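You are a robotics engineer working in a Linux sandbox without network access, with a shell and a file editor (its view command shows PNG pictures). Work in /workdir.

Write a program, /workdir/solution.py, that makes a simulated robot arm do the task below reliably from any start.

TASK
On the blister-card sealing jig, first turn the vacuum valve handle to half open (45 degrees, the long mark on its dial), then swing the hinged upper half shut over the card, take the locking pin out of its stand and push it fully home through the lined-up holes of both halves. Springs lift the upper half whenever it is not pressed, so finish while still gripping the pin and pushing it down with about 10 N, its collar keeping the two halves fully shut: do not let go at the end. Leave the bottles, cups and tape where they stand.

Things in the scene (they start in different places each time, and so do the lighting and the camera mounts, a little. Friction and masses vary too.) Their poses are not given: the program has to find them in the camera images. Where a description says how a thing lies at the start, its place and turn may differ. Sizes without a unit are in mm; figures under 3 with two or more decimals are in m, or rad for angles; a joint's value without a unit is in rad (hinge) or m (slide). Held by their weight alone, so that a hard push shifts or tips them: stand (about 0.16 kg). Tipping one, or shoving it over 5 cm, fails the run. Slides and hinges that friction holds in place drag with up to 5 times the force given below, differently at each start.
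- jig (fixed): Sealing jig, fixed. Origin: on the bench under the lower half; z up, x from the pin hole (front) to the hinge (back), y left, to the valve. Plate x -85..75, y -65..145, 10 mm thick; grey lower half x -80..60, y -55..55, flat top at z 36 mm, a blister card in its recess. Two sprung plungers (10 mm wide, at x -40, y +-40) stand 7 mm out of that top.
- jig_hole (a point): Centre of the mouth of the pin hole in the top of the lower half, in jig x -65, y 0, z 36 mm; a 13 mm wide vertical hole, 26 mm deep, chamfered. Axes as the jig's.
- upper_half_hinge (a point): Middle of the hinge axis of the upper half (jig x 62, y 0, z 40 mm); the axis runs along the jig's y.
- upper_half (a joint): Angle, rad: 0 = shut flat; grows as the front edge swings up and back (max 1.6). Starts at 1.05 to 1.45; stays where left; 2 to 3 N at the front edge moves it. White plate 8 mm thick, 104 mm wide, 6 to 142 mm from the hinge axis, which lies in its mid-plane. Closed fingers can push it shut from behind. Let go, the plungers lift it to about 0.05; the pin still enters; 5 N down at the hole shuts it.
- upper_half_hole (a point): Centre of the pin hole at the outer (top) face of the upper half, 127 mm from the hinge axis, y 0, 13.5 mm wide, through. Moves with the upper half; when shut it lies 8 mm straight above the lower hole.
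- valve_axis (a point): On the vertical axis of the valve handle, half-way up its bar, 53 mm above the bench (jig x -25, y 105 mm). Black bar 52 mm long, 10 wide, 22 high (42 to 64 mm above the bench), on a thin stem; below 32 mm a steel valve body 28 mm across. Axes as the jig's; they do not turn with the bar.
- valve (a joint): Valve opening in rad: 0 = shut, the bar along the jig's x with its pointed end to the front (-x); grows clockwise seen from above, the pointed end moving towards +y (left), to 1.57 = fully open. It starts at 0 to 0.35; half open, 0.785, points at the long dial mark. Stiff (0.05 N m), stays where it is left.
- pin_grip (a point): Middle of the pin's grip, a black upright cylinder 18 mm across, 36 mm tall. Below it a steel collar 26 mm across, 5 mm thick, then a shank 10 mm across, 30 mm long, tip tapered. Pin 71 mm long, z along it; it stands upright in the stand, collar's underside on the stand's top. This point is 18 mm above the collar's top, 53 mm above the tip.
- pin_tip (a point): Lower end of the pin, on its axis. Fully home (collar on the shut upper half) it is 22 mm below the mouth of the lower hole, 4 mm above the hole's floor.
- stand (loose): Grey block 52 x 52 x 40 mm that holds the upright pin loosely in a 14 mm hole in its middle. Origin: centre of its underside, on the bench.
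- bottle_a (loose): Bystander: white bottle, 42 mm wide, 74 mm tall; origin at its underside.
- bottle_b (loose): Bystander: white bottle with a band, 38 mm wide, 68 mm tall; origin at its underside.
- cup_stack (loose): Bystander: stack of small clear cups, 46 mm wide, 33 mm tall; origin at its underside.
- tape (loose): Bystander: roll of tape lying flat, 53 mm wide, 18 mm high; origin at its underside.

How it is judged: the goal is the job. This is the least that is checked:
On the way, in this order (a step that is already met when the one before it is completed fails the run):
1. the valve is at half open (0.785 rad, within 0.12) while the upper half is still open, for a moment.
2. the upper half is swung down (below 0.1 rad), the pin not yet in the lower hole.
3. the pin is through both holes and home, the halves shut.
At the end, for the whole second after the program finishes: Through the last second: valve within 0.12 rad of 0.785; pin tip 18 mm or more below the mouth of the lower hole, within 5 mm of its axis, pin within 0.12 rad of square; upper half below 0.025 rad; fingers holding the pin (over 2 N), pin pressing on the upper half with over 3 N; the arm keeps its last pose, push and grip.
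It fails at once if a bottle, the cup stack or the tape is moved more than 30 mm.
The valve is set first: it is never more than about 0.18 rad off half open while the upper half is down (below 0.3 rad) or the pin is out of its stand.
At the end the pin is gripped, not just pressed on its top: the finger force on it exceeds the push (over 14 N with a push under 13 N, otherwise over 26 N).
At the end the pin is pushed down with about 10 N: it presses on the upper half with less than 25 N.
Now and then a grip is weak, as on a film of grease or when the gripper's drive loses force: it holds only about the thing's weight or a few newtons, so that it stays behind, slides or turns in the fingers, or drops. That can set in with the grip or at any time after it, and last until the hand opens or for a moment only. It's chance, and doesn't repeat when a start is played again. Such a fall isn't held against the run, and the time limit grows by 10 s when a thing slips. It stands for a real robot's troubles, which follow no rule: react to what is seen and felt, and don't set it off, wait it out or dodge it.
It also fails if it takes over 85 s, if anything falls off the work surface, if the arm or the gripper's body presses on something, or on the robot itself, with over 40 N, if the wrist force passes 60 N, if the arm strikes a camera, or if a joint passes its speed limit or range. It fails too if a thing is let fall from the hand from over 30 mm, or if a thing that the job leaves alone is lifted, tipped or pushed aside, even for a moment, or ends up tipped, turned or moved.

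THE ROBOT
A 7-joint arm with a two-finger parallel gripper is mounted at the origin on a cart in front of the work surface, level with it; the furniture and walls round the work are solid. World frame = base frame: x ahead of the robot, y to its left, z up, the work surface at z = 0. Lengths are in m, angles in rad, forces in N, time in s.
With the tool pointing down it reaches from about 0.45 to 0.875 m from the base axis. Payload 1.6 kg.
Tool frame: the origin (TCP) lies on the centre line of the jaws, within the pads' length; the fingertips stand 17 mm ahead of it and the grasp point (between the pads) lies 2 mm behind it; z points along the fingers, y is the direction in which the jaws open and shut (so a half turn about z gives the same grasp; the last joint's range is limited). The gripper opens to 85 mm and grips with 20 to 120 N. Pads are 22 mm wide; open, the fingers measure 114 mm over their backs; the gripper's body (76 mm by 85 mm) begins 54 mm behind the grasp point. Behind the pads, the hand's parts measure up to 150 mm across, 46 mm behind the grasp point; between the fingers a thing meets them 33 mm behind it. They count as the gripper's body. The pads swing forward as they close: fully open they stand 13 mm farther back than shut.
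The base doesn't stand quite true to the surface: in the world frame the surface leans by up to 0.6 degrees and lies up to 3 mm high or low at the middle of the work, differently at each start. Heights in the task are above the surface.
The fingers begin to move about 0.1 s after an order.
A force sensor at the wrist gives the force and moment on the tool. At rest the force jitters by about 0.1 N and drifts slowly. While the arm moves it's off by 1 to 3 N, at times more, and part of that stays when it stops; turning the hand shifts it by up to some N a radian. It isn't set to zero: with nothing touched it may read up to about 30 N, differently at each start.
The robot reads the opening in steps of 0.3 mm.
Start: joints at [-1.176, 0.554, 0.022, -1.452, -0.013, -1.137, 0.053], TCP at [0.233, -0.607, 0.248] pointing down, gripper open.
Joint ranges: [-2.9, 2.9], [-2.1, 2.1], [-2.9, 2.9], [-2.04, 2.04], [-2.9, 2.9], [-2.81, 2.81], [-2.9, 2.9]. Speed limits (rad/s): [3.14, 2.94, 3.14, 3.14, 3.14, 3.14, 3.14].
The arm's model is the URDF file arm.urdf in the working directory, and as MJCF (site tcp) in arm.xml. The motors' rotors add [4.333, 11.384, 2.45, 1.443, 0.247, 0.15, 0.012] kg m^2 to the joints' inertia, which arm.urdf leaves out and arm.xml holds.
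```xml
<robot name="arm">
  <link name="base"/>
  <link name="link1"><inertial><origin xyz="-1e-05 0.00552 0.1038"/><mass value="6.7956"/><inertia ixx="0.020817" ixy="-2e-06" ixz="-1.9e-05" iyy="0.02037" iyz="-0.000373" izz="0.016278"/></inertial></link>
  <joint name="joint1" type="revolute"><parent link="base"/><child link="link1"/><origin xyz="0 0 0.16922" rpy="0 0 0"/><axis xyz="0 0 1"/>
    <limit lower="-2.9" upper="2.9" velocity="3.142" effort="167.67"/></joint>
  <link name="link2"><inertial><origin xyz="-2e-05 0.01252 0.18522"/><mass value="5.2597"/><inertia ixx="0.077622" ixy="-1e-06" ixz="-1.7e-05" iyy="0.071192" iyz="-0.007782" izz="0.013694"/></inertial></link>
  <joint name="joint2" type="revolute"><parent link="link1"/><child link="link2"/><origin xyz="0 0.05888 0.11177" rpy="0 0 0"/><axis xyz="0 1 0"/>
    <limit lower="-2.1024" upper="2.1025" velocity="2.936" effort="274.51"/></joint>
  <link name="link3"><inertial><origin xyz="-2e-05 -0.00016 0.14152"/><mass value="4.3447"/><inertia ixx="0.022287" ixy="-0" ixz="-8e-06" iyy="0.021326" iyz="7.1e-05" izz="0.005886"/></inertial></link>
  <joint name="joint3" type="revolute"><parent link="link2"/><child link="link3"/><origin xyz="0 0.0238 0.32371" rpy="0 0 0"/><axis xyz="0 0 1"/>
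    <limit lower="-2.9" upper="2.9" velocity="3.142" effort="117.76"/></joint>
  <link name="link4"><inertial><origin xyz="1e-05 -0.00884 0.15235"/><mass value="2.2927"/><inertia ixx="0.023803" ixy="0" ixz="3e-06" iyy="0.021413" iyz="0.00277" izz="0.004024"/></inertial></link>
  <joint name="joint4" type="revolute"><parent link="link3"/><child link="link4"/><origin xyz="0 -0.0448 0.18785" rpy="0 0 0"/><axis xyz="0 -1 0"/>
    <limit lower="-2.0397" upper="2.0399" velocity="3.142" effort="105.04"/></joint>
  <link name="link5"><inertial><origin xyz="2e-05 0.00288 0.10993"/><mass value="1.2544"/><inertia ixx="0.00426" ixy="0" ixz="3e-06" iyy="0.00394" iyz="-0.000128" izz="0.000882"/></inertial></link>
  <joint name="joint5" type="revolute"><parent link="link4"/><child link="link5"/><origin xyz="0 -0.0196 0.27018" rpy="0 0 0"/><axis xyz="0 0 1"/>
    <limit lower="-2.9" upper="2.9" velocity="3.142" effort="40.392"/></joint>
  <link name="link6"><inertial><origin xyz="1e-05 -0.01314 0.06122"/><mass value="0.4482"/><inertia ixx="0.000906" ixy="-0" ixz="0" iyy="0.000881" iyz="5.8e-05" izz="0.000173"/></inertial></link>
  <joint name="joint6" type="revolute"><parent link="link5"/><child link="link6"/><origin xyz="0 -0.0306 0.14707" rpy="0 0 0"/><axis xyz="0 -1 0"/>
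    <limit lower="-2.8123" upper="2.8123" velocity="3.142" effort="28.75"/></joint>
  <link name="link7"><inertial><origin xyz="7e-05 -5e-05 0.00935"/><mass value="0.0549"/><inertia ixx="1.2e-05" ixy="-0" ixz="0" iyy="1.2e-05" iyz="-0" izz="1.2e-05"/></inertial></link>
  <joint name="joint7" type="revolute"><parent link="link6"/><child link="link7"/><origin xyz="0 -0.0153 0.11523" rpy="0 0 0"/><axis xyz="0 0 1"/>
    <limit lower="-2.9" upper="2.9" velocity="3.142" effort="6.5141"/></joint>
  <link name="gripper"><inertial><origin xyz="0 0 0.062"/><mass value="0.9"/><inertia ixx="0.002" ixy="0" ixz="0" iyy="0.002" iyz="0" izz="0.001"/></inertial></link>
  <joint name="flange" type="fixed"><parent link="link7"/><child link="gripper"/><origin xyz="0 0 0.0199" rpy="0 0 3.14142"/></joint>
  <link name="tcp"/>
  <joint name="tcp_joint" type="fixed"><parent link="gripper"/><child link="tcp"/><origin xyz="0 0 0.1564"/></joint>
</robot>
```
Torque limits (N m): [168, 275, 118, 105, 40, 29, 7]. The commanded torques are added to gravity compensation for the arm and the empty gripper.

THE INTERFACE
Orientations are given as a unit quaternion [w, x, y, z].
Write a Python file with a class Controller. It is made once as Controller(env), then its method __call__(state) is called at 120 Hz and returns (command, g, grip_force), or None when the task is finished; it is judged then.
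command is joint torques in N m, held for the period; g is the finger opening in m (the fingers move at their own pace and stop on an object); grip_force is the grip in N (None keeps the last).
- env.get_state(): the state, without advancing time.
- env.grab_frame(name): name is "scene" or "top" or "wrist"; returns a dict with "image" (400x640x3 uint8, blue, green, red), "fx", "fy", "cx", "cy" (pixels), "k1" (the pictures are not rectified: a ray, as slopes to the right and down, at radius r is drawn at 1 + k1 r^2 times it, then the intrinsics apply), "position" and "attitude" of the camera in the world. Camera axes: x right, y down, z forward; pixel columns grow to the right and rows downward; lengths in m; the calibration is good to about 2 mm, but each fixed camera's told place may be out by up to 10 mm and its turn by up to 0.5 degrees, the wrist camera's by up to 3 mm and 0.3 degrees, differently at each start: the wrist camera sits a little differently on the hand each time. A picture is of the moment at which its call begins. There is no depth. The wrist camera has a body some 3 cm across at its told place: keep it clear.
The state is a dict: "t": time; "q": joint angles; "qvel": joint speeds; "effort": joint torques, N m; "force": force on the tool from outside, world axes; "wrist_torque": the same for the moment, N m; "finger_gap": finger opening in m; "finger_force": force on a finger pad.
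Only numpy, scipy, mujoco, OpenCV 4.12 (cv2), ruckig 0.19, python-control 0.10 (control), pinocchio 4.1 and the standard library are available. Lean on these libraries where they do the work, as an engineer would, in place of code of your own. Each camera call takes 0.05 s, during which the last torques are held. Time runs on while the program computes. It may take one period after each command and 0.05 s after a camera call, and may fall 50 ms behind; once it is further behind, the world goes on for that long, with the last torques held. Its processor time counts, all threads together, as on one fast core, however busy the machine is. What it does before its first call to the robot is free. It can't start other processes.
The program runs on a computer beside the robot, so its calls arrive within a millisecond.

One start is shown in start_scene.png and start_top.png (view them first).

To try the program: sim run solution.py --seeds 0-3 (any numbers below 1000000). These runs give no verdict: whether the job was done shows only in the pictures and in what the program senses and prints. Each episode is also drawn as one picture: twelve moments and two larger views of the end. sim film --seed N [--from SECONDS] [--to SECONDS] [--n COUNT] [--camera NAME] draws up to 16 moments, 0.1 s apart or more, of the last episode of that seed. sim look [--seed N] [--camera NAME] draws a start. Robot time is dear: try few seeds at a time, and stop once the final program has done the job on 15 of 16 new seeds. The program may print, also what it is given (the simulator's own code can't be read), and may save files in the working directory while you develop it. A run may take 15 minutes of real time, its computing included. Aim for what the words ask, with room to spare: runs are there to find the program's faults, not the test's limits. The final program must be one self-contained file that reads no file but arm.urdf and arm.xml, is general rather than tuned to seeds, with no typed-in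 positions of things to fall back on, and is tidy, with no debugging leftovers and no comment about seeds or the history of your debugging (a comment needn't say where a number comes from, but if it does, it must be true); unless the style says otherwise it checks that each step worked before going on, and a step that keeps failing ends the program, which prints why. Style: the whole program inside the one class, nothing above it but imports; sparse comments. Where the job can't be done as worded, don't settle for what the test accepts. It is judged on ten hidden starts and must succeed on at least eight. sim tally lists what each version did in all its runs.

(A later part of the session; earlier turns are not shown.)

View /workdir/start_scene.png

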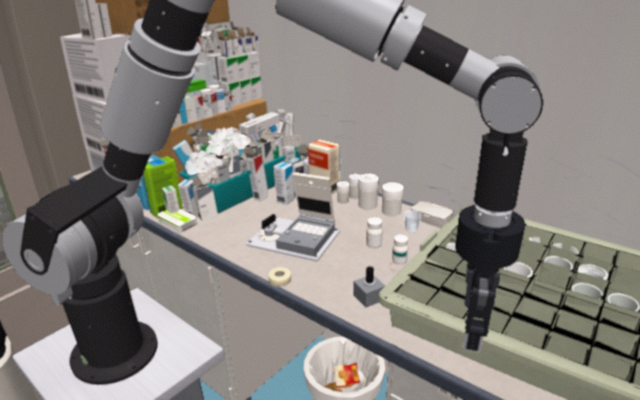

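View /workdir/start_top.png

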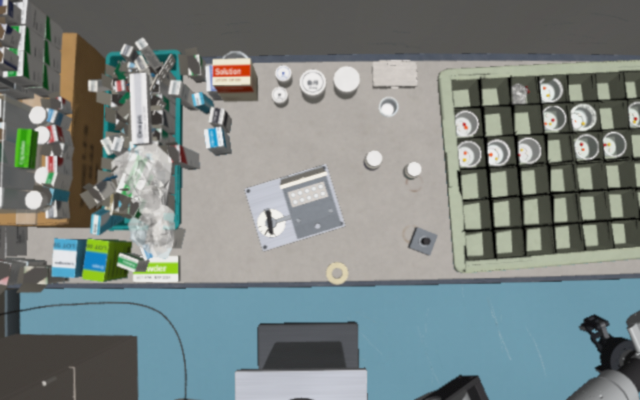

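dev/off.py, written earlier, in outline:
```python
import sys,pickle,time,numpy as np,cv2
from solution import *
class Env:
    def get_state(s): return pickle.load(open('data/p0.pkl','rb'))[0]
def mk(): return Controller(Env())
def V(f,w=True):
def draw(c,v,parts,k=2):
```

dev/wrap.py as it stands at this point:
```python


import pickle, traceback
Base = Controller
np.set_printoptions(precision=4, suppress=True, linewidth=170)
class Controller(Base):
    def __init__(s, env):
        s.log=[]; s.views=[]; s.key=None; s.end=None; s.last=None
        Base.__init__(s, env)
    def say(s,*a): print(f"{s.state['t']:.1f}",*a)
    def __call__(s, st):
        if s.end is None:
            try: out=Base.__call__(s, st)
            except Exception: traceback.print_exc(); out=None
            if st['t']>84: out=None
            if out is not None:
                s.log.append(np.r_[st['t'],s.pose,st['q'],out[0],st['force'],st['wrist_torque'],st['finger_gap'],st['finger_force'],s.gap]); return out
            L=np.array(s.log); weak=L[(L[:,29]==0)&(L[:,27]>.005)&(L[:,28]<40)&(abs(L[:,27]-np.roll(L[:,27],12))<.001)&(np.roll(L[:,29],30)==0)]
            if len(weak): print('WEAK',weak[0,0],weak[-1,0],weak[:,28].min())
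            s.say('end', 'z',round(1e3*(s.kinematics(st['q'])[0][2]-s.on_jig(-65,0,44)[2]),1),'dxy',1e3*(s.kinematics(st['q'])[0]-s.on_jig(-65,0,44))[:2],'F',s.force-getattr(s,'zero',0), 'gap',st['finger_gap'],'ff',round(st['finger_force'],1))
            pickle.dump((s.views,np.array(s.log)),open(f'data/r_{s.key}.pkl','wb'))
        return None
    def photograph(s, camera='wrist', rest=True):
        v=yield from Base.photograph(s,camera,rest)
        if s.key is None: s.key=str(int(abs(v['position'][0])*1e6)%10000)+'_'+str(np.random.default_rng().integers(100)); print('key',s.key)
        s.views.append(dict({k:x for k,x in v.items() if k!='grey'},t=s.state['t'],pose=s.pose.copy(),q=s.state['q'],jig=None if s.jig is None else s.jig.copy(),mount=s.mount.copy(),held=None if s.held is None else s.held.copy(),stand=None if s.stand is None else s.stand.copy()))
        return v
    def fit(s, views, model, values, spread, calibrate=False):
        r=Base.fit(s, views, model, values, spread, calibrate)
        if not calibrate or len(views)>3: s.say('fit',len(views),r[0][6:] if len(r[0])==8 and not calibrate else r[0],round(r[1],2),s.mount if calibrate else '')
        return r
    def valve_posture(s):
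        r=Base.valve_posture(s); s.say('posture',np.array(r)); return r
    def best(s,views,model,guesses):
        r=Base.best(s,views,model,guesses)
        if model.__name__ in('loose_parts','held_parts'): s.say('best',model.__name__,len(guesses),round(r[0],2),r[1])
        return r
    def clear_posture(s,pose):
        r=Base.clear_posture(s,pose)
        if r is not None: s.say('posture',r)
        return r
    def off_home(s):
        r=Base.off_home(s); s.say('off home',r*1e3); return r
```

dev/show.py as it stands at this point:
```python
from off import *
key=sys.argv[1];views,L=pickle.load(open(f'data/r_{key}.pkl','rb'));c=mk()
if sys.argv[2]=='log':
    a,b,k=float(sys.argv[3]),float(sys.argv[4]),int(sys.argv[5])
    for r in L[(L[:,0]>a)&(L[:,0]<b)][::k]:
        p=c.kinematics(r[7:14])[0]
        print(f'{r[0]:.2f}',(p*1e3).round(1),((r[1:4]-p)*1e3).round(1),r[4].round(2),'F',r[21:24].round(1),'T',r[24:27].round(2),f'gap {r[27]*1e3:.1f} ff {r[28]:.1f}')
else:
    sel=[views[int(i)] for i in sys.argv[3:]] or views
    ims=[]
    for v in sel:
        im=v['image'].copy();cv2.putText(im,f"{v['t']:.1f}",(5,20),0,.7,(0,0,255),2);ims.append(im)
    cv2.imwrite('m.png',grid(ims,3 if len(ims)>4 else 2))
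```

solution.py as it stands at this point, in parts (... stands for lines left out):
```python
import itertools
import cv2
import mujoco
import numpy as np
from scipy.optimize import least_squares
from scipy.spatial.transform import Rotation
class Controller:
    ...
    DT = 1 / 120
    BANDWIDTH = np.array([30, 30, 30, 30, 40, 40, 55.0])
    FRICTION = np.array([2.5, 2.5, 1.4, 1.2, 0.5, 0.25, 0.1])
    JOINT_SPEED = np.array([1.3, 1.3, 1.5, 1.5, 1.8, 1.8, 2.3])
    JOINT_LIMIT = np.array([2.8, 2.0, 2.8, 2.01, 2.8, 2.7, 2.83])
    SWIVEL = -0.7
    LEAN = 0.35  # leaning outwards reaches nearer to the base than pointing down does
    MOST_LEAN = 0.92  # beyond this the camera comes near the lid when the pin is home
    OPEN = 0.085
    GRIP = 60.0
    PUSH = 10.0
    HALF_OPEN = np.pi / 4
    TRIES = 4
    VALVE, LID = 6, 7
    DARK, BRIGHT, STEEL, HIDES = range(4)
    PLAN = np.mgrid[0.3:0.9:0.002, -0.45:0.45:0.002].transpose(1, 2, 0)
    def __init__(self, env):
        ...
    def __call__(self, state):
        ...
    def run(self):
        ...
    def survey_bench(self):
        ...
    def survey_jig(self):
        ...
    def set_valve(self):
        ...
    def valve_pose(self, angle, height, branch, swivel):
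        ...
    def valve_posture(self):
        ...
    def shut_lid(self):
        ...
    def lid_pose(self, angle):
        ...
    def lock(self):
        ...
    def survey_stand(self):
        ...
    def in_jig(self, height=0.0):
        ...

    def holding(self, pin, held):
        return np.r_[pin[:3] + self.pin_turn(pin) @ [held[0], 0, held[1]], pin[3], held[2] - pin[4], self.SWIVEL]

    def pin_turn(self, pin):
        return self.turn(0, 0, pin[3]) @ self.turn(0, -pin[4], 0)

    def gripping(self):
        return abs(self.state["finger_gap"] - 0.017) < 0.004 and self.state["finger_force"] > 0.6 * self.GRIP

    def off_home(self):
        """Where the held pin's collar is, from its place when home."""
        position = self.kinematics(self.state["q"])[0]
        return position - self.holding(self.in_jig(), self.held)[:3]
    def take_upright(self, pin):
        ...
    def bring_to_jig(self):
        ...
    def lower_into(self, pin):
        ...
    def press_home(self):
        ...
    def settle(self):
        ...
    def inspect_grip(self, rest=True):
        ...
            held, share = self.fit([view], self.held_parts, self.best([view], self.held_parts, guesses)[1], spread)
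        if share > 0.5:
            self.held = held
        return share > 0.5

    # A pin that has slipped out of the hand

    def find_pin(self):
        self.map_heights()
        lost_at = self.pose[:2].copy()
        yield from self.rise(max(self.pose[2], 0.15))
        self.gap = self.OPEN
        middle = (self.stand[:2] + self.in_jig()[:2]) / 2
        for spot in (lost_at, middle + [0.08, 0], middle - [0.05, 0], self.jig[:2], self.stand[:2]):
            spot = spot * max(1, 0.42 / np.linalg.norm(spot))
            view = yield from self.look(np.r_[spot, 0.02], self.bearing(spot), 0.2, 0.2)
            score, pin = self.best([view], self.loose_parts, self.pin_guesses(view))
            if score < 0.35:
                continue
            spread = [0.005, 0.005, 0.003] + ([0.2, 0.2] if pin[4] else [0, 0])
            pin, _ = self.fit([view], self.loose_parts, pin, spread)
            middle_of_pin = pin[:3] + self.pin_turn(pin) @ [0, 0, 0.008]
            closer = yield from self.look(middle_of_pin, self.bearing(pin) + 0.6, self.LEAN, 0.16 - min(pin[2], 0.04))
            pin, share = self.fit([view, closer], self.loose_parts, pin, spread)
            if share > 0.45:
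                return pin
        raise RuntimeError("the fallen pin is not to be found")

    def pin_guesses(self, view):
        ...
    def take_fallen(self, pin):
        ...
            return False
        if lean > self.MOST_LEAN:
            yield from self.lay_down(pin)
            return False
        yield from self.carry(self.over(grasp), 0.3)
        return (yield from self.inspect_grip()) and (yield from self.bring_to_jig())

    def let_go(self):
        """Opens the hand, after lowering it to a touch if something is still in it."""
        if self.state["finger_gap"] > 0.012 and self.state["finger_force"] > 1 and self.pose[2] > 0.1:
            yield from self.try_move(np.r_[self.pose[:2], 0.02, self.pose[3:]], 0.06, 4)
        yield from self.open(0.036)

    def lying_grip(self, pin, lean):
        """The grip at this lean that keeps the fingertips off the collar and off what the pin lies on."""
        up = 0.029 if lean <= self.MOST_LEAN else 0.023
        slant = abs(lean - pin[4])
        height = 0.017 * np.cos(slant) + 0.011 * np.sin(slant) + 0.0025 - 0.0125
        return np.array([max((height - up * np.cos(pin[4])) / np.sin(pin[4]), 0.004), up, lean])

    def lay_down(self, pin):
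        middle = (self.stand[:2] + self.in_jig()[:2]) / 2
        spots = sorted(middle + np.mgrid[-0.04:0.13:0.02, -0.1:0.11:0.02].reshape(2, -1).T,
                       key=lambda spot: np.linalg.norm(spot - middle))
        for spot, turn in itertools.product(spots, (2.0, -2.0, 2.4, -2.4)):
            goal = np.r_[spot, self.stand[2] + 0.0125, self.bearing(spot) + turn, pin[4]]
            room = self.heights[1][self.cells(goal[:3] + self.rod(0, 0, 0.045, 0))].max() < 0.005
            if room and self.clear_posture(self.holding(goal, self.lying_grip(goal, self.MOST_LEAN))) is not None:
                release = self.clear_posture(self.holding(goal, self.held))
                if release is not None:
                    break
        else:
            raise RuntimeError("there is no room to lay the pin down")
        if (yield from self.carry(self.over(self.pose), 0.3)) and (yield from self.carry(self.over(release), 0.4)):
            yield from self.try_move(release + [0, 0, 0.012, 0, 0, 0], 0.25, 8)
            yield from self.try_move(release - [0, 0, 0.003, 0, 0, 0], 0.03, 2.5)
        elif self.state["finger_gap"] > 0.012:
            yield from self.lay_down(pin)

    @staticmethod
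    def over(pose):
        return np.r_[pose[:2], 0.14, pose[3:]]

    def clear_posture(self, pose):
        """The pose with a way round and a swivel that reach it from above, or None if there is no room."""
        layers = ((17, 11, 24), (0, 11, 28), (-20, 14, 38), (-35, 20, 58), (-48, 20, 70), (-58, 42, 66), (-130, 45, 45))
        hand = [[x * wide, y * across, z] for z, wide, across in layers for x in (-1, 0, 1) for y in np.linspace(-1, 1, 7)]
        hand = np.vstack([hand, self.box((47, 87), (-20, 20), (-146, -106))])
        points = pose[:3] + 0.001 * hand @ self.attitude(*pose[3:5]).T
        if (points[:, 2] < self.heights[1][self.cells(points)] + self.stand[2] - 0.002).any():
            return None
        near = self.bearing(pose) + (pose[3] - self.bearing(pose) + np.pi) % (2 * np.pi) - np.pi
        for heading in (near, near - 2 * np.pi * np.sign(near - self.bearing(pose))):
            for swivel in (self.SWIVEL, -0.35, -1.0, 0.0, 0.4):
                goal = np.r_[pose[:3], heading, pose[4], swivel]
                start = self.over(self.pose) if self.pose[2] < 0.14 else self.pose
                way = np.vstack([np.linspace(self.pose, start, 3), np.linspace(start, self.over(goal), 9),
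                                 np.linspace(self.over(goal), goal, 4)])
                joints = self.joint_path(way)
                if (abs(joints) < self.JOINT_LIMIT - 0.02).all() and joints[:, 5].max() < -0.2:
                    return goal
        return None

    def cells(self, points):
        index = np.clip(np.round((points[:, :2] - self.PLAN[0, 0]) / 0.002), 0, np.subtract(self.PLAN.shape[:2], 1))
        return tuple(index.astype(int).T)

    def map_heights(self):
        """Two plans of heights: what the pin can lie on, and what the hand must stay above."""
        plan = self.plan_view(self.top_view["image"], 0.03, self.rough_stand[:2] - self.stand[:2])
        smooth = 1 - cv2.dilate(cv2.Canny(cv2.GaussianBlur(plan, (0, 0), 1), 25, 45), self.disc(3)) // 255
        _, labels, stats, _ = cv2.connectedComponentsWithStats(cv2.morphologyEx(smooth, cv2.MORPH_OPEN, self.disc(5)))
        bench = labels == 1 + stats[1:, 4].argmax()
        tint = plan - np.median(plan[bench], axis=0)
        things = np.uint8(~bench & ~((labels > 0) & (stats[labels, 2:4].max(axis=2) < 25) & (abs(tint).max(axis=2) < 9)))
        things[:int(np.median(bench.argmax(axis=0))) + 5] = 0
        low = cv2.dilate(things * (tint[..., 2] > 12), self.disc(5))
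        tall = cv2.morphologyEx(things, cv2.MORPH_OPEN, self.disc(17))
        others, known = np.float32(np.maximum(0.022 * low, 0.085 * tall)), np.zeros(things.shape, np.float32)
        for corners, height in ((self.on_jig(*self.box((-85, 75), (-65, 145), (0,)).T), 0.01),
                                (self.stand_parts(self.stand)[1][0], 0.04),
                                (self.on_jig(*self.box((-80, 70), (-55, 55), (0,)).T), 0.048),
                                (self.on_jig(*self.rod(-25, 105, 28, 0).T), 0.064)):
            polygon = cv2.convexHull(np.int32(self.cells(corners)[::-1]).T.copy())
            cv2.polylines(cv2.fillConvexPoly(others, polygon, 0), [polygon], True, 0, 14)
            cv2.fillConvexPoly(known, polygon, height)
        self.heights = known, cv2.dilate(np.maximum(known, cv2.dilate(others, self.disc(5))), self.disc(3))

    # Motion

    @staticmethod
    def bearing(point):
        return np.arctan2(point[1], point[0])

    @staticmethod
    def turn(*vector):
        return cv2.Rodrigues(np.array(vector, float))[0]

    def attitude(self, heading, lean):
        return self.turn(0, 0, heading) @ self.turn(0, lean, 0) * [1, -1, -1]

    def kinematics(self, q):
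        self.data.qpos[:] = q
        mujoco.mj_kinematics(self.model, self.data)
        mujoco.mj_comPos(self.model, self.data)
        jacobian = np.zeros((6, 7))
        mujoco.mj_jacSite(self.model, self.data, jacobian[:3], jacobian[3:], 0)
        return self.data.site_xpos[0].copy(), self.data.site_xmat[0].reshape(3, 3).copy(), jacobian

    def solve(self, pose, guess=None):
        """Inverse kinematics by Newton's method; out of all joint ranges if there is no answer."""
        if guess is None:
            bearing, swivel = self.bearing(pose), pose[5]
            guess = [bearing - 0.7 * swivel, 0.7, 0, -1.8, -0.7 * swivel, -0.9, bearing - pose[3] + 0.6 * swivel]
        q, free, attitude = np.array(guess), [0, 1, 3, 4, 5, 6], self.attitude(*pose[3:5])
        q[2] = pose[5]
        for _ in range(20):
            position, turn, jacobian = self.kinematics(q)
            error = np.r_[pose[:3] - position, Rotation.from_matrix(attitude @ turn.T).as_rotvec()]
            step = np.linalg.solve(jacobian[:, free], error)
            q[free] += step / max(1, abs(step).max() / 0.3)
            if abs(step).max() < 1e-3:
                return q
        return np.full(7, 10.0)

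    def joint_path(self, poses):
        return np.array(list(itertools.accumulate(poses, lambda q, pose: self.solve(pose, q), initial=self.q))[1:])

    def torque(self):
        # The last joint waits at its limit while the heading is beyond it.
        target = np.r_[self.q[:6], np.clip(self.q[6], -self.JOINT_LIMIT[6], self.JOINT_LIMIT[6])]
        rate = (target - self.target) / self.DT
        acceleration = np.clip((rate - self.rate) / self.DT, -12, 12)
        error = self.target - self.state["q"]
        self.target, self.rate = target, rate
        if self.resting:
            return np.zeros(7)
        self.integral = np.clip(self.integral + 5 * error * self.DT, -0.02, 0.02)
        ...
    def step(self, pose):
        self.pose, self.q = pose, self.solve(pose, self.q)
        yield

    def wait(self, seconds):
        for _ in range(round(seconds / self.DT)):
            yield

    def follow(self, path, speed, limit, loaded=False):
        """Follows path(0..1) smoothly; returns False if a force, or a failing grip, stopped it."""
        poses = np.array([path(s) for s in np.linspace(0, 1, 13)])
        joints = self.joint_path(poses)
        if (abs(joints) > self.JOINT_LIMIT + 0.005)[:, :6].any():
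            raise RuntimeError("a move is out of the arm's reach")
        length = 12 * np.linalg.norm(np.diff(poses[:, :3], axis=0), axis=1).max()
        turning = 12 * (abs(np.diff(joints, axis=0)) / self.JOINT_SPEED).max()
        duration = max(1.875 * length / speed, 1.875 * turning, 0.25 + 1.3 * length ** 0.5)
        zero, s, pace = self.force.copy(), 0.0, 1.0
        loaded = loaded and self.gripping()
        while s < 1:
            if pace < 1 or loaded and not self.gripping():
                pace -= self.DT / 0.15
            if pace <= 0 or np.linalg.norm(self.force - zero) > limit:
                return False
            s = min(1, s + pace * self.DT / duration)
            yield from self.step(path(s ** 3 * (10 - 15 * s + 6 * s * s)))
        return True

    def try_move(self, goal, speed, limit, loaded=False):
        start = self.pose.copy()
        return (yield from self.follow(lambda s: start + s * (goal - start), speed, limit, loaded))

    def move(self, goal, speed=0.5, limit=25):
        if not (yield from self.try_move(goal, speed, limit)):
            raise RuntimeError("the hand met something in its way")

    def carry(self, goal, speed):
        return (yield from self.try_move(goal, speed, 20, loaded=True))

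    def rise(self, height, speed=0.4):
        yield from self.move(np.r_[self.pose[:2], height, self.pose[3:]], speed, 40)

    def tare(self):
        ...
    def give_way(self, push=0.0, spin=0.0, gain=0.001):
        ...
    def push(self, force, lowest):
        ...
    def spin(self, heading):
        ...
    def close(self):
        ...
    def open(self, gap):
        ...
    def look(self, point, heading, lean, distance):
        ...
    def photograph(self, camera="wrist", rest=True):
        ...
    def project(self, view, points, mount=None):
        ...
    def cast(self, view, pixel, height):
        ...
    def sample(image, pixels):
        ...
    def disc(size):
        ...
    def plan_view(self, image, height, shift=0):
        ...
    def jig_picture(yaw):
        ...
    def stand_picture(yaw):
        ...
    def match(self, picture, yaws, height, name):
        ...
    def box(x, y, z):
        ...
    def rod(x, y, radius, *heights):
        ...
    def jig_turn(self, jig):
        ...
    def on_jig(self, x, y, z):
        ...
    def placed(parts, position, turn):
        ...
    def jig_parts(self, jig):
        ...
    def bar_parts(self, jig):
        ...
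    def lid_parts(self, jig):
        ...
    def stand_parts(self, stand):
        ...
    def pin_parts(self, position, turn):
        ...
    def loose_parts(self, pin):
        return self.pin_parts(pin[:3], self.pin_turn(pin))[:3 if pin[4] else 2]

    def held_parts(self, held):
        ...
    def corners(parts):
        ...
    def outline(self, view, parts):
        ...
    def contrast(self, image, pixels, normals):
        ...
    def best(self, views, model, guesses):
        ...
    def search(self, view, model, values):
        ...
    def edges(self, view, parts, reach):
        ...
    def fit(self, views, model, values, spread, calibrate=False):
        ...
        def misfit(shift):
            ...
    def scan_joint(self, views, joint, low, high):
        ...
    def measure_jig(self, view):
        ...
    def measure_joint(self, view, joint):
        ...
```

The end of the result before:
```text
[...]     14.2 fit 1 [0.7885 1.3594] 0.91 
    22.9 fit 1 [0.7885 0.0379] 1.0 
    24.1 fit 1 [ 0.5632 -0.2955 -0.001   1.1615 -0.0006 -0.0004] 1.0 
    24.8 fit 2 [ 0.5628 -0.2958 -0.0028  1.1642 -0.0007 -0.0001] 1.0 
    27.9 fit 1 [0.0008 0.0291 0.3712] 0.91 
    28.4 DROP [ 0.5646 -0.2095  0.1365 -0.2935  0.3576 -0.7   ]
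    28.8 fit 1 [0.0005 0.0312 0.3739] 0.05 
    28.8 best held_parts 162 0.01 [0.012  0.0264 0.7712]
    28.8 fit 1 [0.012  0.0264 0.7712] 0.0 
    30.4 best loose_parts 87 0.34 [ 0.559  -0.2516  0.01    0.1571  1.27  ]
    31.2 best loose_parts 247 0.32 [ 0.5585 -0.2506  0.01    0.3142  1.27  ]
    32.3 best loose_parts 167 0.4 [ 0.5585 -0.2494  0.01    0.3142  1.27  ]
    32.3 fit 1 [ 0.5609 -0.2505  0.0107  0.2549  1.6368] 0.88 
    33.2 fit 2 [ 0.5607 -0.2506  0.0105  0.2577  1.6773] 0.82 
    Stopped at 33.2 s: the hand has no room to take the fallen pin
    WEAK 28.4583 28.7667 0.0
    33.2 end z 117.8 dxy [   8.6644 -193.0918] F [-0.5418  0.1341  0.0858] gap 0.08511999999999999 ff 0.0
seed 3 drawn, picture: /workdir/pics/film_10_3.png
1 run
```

```bash
cd /workdir; cat > dev/off5.py <<'E'
from off import *
views,L=pickle.load(open(f'data/r_{sys.argv[1]}.pkl','rb'));c=mk();v=views[-1]
c.mount=v['mount'];c.jig=v['jig'];c.stand=v['stand'];c.top_view=V(views[0],False);c.rough_stand=views[1]['stand'];c.map_heights()
ims=[]
for i in sys.argv[2:]:
    v=V(views[int(i)]);g=c.pin_guesses(v);sc,p=c.best([v],c.loose_parts,g);print(len(g),sc,p)
    p2,sh=c.fit([v],c.loose_parts,p,[.005,.005,.003,.2,.2]);print(p2,sh,c.best([v],c.loose_parts,[p2])[0])
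    u=(c.project(v,p2[:3])*4).astype(int);u=np.clip(u,[300,300],[2260,1300])
    ims.append(draw(c,v,c.loose_parts(p2),4)[u[1]-300:u[1]+300,u[0]-300:u[0]+300])
h=cv2.applyColorMap(np.uint8(c.heights[1]*2900),2)[::-1,::-1]//2+c.plan_view(c.top_view['image'],.03,c.rough_stand[:2]-c.stand[:2])[::-1,::-1]//2
ims.append(cv2.resize(h,(900,600))[:,300:]);ims.append(cv2.resize(views[-1]['image'],(960,600))[:,180:780])
cv2.imwrite('m.png',grid(ims,3))
E
python dev/off5.py 2366_61 -4 -3 -2 -1
```

View /workdir/m.png

```text
87 0.34152073 [ 0.559  -0.2516  0.01    0.1571  1.27  ]
[ 0.5606 -0.251   0.009   0.07    0.8729] 0.75 0.4650241
247 0.32369533 [ 0.5585 -0.2506  0.01    0.3142  1.27  ]
[ 0.5597 -0.2507  0.0088  0.2586  1.6703] 0.8064516129032258 0.50075245
167 0.40299043 [ 0.5585 -0.2494  0.01    0.3142  1.27  ]
[ 0.5609 -0.2505  0.0107  0.2549  1.6368] 0.8795180722891566 0.5335626
247 0.32786563 [ 0.559  -0.2506  0.01    0.3142  1.27  ]
[ 0.5596 -0.2507  0.0083  0.2588  1.6619] 0.8488372093023255 0.5436274
```

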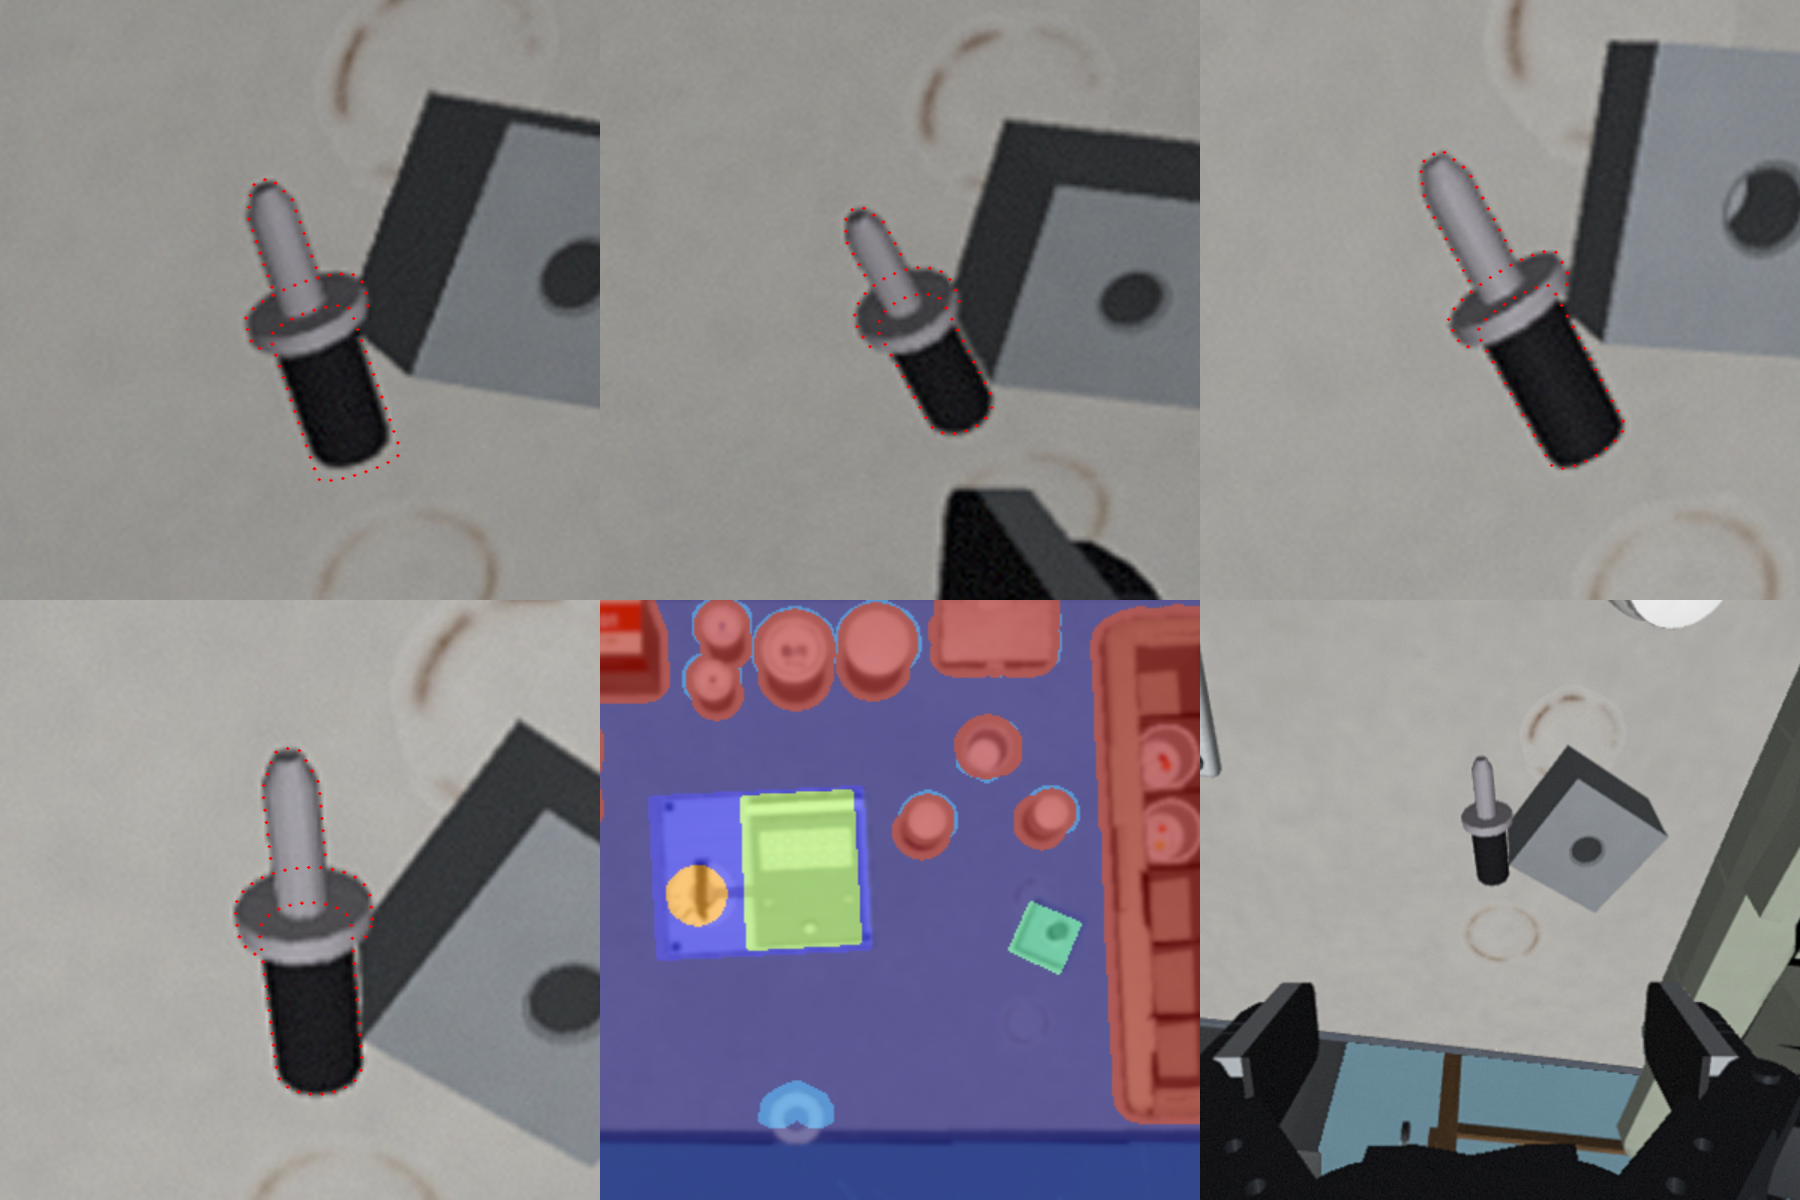

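```bash
cd /workdir; python - <<'E'
s=open('solution.py').read()
def rep(a,b,n=1):
    global s
    assert s.count(a)>=1,a
    s=s.replace(a,b)
a=s.index("    def find_pin(self):");b=s.index("    def cells(self")
s=s[:a]+'''    def let_go(self):
        """Opens the hand, after lowering it to a touch if something is still in it."""
        if self.state["finger_gap"] > 0.007 and self.state["finger_force"] > 1 and self.pose[2] > 0.1:
            yield from self.try_move(np.r_[self.pose[:2], 0.02, self.pose[3:]], 0.06, 4)
        yield from self.open(min(max(self.state["finger_gap"], 0.016) + 0.016, self.OPEN))

    def find_pin(self):
        lost_at, middle = self.pose[:2], (self.stand[:2] + self.in_jig()[:2]) / 2
        yield from self.rise(max(self.pose[2], 0.14))
        self.gap = self.OPEN
        for spot in (lost_at, middle, middle + [0.1, 0], self.jig[:2], self.stand[:2] - [0.05, 0]):
            spot = spot * max(1, 0.43 / np.linalg.norm(spot))
            view = yield from self.look(np.r_[spot, 0.02], self.bearing(spot), 0.2, 0.2)
            self.map_heights()
            _, pin = self.best([view], self.loose_parts, self.pin_guesses(view))
            spread = [0.005, 0.005, 0.003] + ([0.2, 0.1] if pin[4] else [0, 0])
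            pin, share = self.fit([view], self.loose_parts, pin, spread)
            if share < 0.6 or self.best([view], self.loose_parts, [pin])[0] < 0.35:
                continue
            centre = pin[:3] + self.pin_turn(pin) @ [0, 0, 0.008]
            closer = yield from self.look(centre, self.bearing(pin) + 0.6, self.LEAN, 0.16 - min(pin[2], 0.04))
            pin, share = self.fit([view, closer], self.loose_parts, pin, spread)
            if share > 0.55:
                return pin
        raise RuntimeError("the pin is not to be found")

    def pin_guesses(self, view):
        """The pin standing in either hole, or lying with its grip on any black patch of that size."""
        guesses = [self.in_jig(height) for height in (0, 0.003, 0.006)]
        guesses += [np.r_[self.stand[:3] + [x, y, 0.04], 0, 0] for x in (-0.001, 0.001) for y in (-0.001, 0.001)]
        grey, patches = cv2.GaussianBlur(view["grey"], (0, 0), 1), []
        for darkness in (0.25, 0.33, 0.42):
            black = np.uint8((grey < darkness * np.percentile(grey[:245], 75)) & (self.finger_mask == 0))
            _, _, stats, centres = cv2.connectedComponentsWithStats(cv2.morphologyEx(black, cv2.MORPH_OPEN, self.disc(13)))
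            for centre in centres[(stats[:, 4] > 300) & (stats[:, 4] < 1800)]:
                if all(np.linalg.norm(centre - patch) > 4 for patch in patches):
                    patches.append(centre)
        patches.sort(key=lambda patch: np.linalg.norm(patch - [320, 150]))
        for patch, level in itertools.product(patches[:5], np.unique(self.heights[0])[:-1]):
            grip = self.cast(view, patch, self.stand[2] + level + 0.0105)
            if self.heights[0][self.cells(grip[None])] == level:
                for heading, along in itertools.product(np.arange(0, 2 * np.pi, np.pi / 20), (0.0225, 0.026)):
                    axis = self.pin_turn([0, 0, 0, heading, self.LYING])[:, 2]
                    guesses.append(np.r_[grip - along * axis, heading, self.LYING])
        return guesses

    def take_fallen(self, pin):
        """Takes the pin with a slanting hand that can stand it up, or else lays it where one can."""
        for grasp, width, held in self.fallen_grasps(pin):
            grasp = self.clear_posture(grasp, width)
            release = self.better_place(pin, grasp, width) if grasp is not None and held is None else grasp
            if release is not None:
                break
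        else:
            raise RuntimeError("the hand has no room to take the fallen pin")
        self.gap = width + 0.011
        yield from self.move(self.over(grasp))
        if not (yield from self.try_move(grasp + [0, 0, 0.02, 0, 0, 0], 0.25, 10)):
            return False
        yield from self.try_move(grasp, 0.05, 4)
        yield from self.close()
        if not self.gripping(width):
            return False
        yield from self.carry(self.over(grasp), 0.3, width)
        if held is not None:
            self.held = held
            return (yield from self.inspect_grip()) and (yield from self.bring_to_jig())
        if self.gripping(width) and (yield from self.carry(self.over(release), 0.4, width)):
            yield from self.try_move(release + [0, 0, 0.012, 0, 0, 0], 0.25, 8)
            yield from self.try_move(release - [0, 0, 0.003, 0, 0, 0], 0.03, 2.5)
        return False

    def fallen_grasps(self, pin):
        """Hand poses with the width they take, best first, and with `held` if they can stand the pin up."""
        def lowest(lean):
            return 0.017 * np.cos(lean) + 0.011 * abs(np.sin(lean)) + 0.003 - 0.0128

        for lean in (self.MOST_LEAN, self.MOST_LEAN - 0.15):
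            held = np.array([max((lowest(lean - pin[4]) - 0.029 * np.cos(pin[4])) / np.sin(pin[4]), 0.004), 0.029, lean])
            yield self.holding(pin, held), 0.018, held
        grip, shank, grip_end, ends = (0.026, 0.018, 0), (-0.018, 0.01, 0), (0.038, 0.018, 0), (0.005, 0.071, np.pi / 2)
        for (along, width, turn), lean, flip in itertools.product((grip, shank, grip_end, ends), (0, -0.35, 0.35, -0.6), (0, np.pi)):
            heading, height = pin[3] + turn + flip, lowest(lean) - (0.008 if turn else 0)
            aside = height * np.tan(lean) + (0.005 * np.sign(lean) if turn else 0)
            centre = pin[:2] + along * self.pin_turn(pin)[:2, 2] + aside * np.array([np.cos(heading), np.sin(heading)])
            yield np.r_[centre, pin[2] + height, heading, lean, self.SWIVEL], width, None

    def better_place(self, pin, grasp, width):
        """The pose that lays the pin, held as in the grasp, where the best grasp has room."""
        middle = (self.stand[:2] + self.in_jig()[:2]) / 2
        spots = middle + np.mgrid[-0.06:0.13:0.02, -0.1:0.11:0.02].reshape(2, -1).T
        for spot in sorted(spots, key=lambda spot: np.linalg.norm(spot - middle)):
            if spot[0] < 0.41 or self.heights[1][self.cells(np.r_[spot, 0] + self.rod(0, 0, 0.045, 0))].max() > 0:
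                continue
            for turn in (1.9, -1.9, 2.3, -2.3):
                goal = np.r_[spot, self.stand[2] + 0.0128, self.bearing(spot) + turn, pin[4]]
                position = goal[:3] + self.turn(0, 0, goal[3] - pin[3]) @ (grasp[:3] - pin[:3])
                release = self.clear_posture(np.r_[position, grasp[3] + goal[3] - pin[3], grasp[4:]], width)
                if release is not None and self.clear_posture(*next(self.fallen_grasps(goal))[:2]) is not None:
                    return release
        return None

    @staticmethod
    def over(pose):
        return np.r_[pose[:2], 0.14, pose[3:]]

    def clear_posture(self, pose, width):
        """The pose with a way round and a swivel that reach it from above, or None if there is no room."""
        half = 500 * width + 5.5
        layers = ((9 if half > 30 else 17, 11, half + 8), (0, 11, half + 11), (-20, 14, half + 16),
                  (-35, 20, min(half + 38, 72)), (-48, 20, 73), (-58, 42, 66), (-130, 45, 45))
        hand = [self.box(np.linspace(-x, x, 5), np.linspace(-y, y, 15), (z,)) for z, x, y in layers]
        camera = self.box((47, 67, 87), (-20, 0, 20), (-146, -106))
        points = pose[:3] + 0.001 * np.vstack([*hand, camera]) @ self.attitude(*pose[3:5]).T
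        if (points[:, 2] < self.heights[1][self.cells(points)] + self.stand[2] - 0.003).any():
            return None
        turn = (pose[3] - self.bearing(pose) + np.pi) % (2 * np.pi) - np.pi
        turns = (turn, turn - 2 * np.pi * np.sign(turn)) if abs(turn) > 2.2 else (turn,)
        for turn, swivel in itertools.product(turns, (self.SWIVEL, -0.3, -1.0, 0.2)):
            goal = np.r_[pose[:3], self.bearing(pose) + turn, pose[4], swivel]
            joints = self.joint_path(np.vstack([np.linspace(self.pose, self.over(goal), 9), goal]))
            if (abs(joints) < self.JOINT_LIMIT - 0.02).all() and joints[:, 5].max() < -0.2:
                return goal
        return None

'''+s[b:]
rep("    OPEN = 0.085\n","    LYING = 1.68  # the tilt of a pin that rests on its collar and its grip's end\n    OPEN = 0.085\n")
rep('''    def gripping(self):
        return abs(self.state["finger_gap"] - 0.017) < 0.004''','''    def gripping(self, width=0.018):
        return abs(self.state["finger_gap"] - width + 0.001) < 0.004''')
rep('''def follow(self, path, speed, limit, loaded=False):
        """Follows path(0..1) smoothly; returns False if a force, or a failing grip, stopped it."""''','''def follow(self, path, speed, limit, width=None):
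        """Follows path(0..1) smoothly; returns False if a force, or a failing grip of that width, stopped it."""''')
rep("loaded = loaded and self.gripping()","loaded = width and self.gripping(width)")
rep("loaded and not self.gripping():","loaded and not self.gripping(width):")
rep("limit, loaded=False):","limit, width=None):");rep("speed, limit, loaded))","speed, limit, width))")
rep('''    def carry(self, goal, speed):
        return (yield from self.try_move(goal, speed, 20, loaded=True))''','''    def carry(self, goal, speed, width=0.018):
        return (yield from self.try_move(goal, speed, 20, width))''')
rep('''        return self.pin_parts(pin[:3], self.pin_turn(pin))[:3 if pin[4] else 2]''','''        grip, collar, shank = self.pin_parts(pin[:3], self.pin_turn(pin))
        return [collar, grip, shank] if pin[4] else [grip, collar]''')
rep('''        q, free, attitude = np.array(guess), [0, 1, 3, 4, 5, 6], self.attitude(*pose[3:5])
        q[2] = pose[5]
        for _ in range(20):''','''        q, free, attitude = np.array(guess), [0, 1, 3, 4, 5, 6], self.attitude(*pose[3:5])
        q[2] = pose[5]
        for _ in range(15 * (q[0] < 10)):''') if False else None
rep('''        return np.array(list(itertools.accumulate(poses, lambda q, pose: self.solve(pose, q), initial=self.q))[1:])''','''        joints = [self.solve(poses[0], self.q)]
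        for pose in poses[1:]:
            joints.append(self.solve(pose, joints[-1]) if joints[-1][0] < np.pi else joints[-1])
        return np.array(joints)''')
open('solution.py','w').write(s)
w=open('dev/wrap.py').read()
w=w.replace("def clear_posture(s,pose):","def clear_posture(s,pose,width):").replace("Base.clear_posture(s,pose)","Base.clear_posture(s,pose,width)").replace("s.say('posture',r)","s.say('posture',r,width)")
open('dev/wrap.py','w').write(w)
E
grep -n "def let_go" solution.py
cat > dev/off6.py <<'E'
from off import *
import collections
rng=np.random.default_rng(0)
for key in sys.argv[1:]:
  views,L=pickle.load(open(f'data/r_{key}.pkl','rb'));c=mk();v=views[-1]
  c.mount=v['mount'];c.jig=v['jig'];c.stand=v['stand'];c.top_view=V(views[0],False);c.rough_stand=views[1]['stand'];c.map_heights()
  res=collections.Counter();ts=[];n=0
  while n<60:
    u=rng.uniform(0,1);p=c.stand[:2]*u+c.in_jig()[:2]*(1-u)+rng.normal(0,.035,2)
    pin=np.r_[p,c.stand[2]+.0128,rng.uniform(0,6.28),1.68]
    pts=c.corners(c.loose_parts(pin))
    if c.heights[1][c.cells(pts)].max()>0 or p[0]<.36: continue
    n+=1
    c.pose=np.r_[pin[:3]+[0,0,.008]-c.attitude(c.bearing(pin)+.6,.35)@[.028,0,.147],c.bearing(pin)+.6,.35,-.7];c.q=c.solve(c.pose)
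    t=time.time();r='none'
    for i,(g,w,h) in enumerate(c.fallen_grasps(pin)):
        g=c.clear_posture(g,w)
        rel=c.better_place(pin,g,w) if g is not None and h is None else g
        if rel is not None: r='direct' if h is not None else f'w{w}';break
    ts.append(time.time()-t);res[r]+=1
    if r=='none':print(pin)
  print(key,res,np.percentile(ts,[50,90,100]))
E
OMP_NUM_THREADS=1 python dev/off6.py 2366_61 9570; python dev/off5.py 2366_61 -4 -3 -2 -1
```

```text
291:    def let_go(self):
[ 0.6223 -0.2883  0.01    5.4237  1.68  ]
[ 0.6046 -0.1528  0.01    1.7198  1.68  ]
[ 0.6197 -0.2935  0.01    1.1489  1.68  ]
[ 0.6036 -0.2182  0.01    1.4224  1.68  ]
[ 0.6303 -0.2876  0.01    1.63    1.68  ]
2366_61 Counter({'w0.018': 42, 'direct': 8, 'none': 5, 'w0.01': 5}) [0.2201 0.3279 0.392 ]
[ 0.6533 -0.1424  0.0153  0.9261  1.68  ]
[ 0.611  -0.2381  0.0153  1.4502  1.68  ]
[ 0.6484 -0.1383  0.0153  1.722   1.68  ]
[ 0.6141 -0.1449  0.0153  1.2538  1.68  ]
[ 0.6156 -0.165   0.0153  1.0124  1.68  ]
[ 0.6326 -0.1622  0.0153  4.1822  1.68  ]
9570 Counter({'w0.018': 38, 'direct': 10, 'none': 6, 'w0.071': 3, 'w0.01': 3}) [0.0846 0.1861 0.3405]
87 0.47255307 [ 0.558  -0.2498  0.0106  0.3142  1.68  ]
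[ 0.5603 -0.2509  0.0099  0.2562  1.6694] 0.9571428571428572 0.6489544
247 0.36657673 [ 0.5565 -0.2507  0.0106  0.3142  1.68  ]
[ 0.5599 -0.2507  0.0093  0.258   1.6858] 0.9298245614035088 0.61207795
167 0.57847697 [ 0.5602 -0.2494  0.0106  0.3142  1.68  ]
[ 0.5608 -0.2505  0.0114  0.2567  1.6632] 0.95 0.6576811
247 0.3853065 [ 0.5574 -0.2502  0.0106  0.3142  1.68  ]
[ 0.56   -0.2506  0.0092  0.2594  1.671 ] 0.9493670886075949 0.66513044
```

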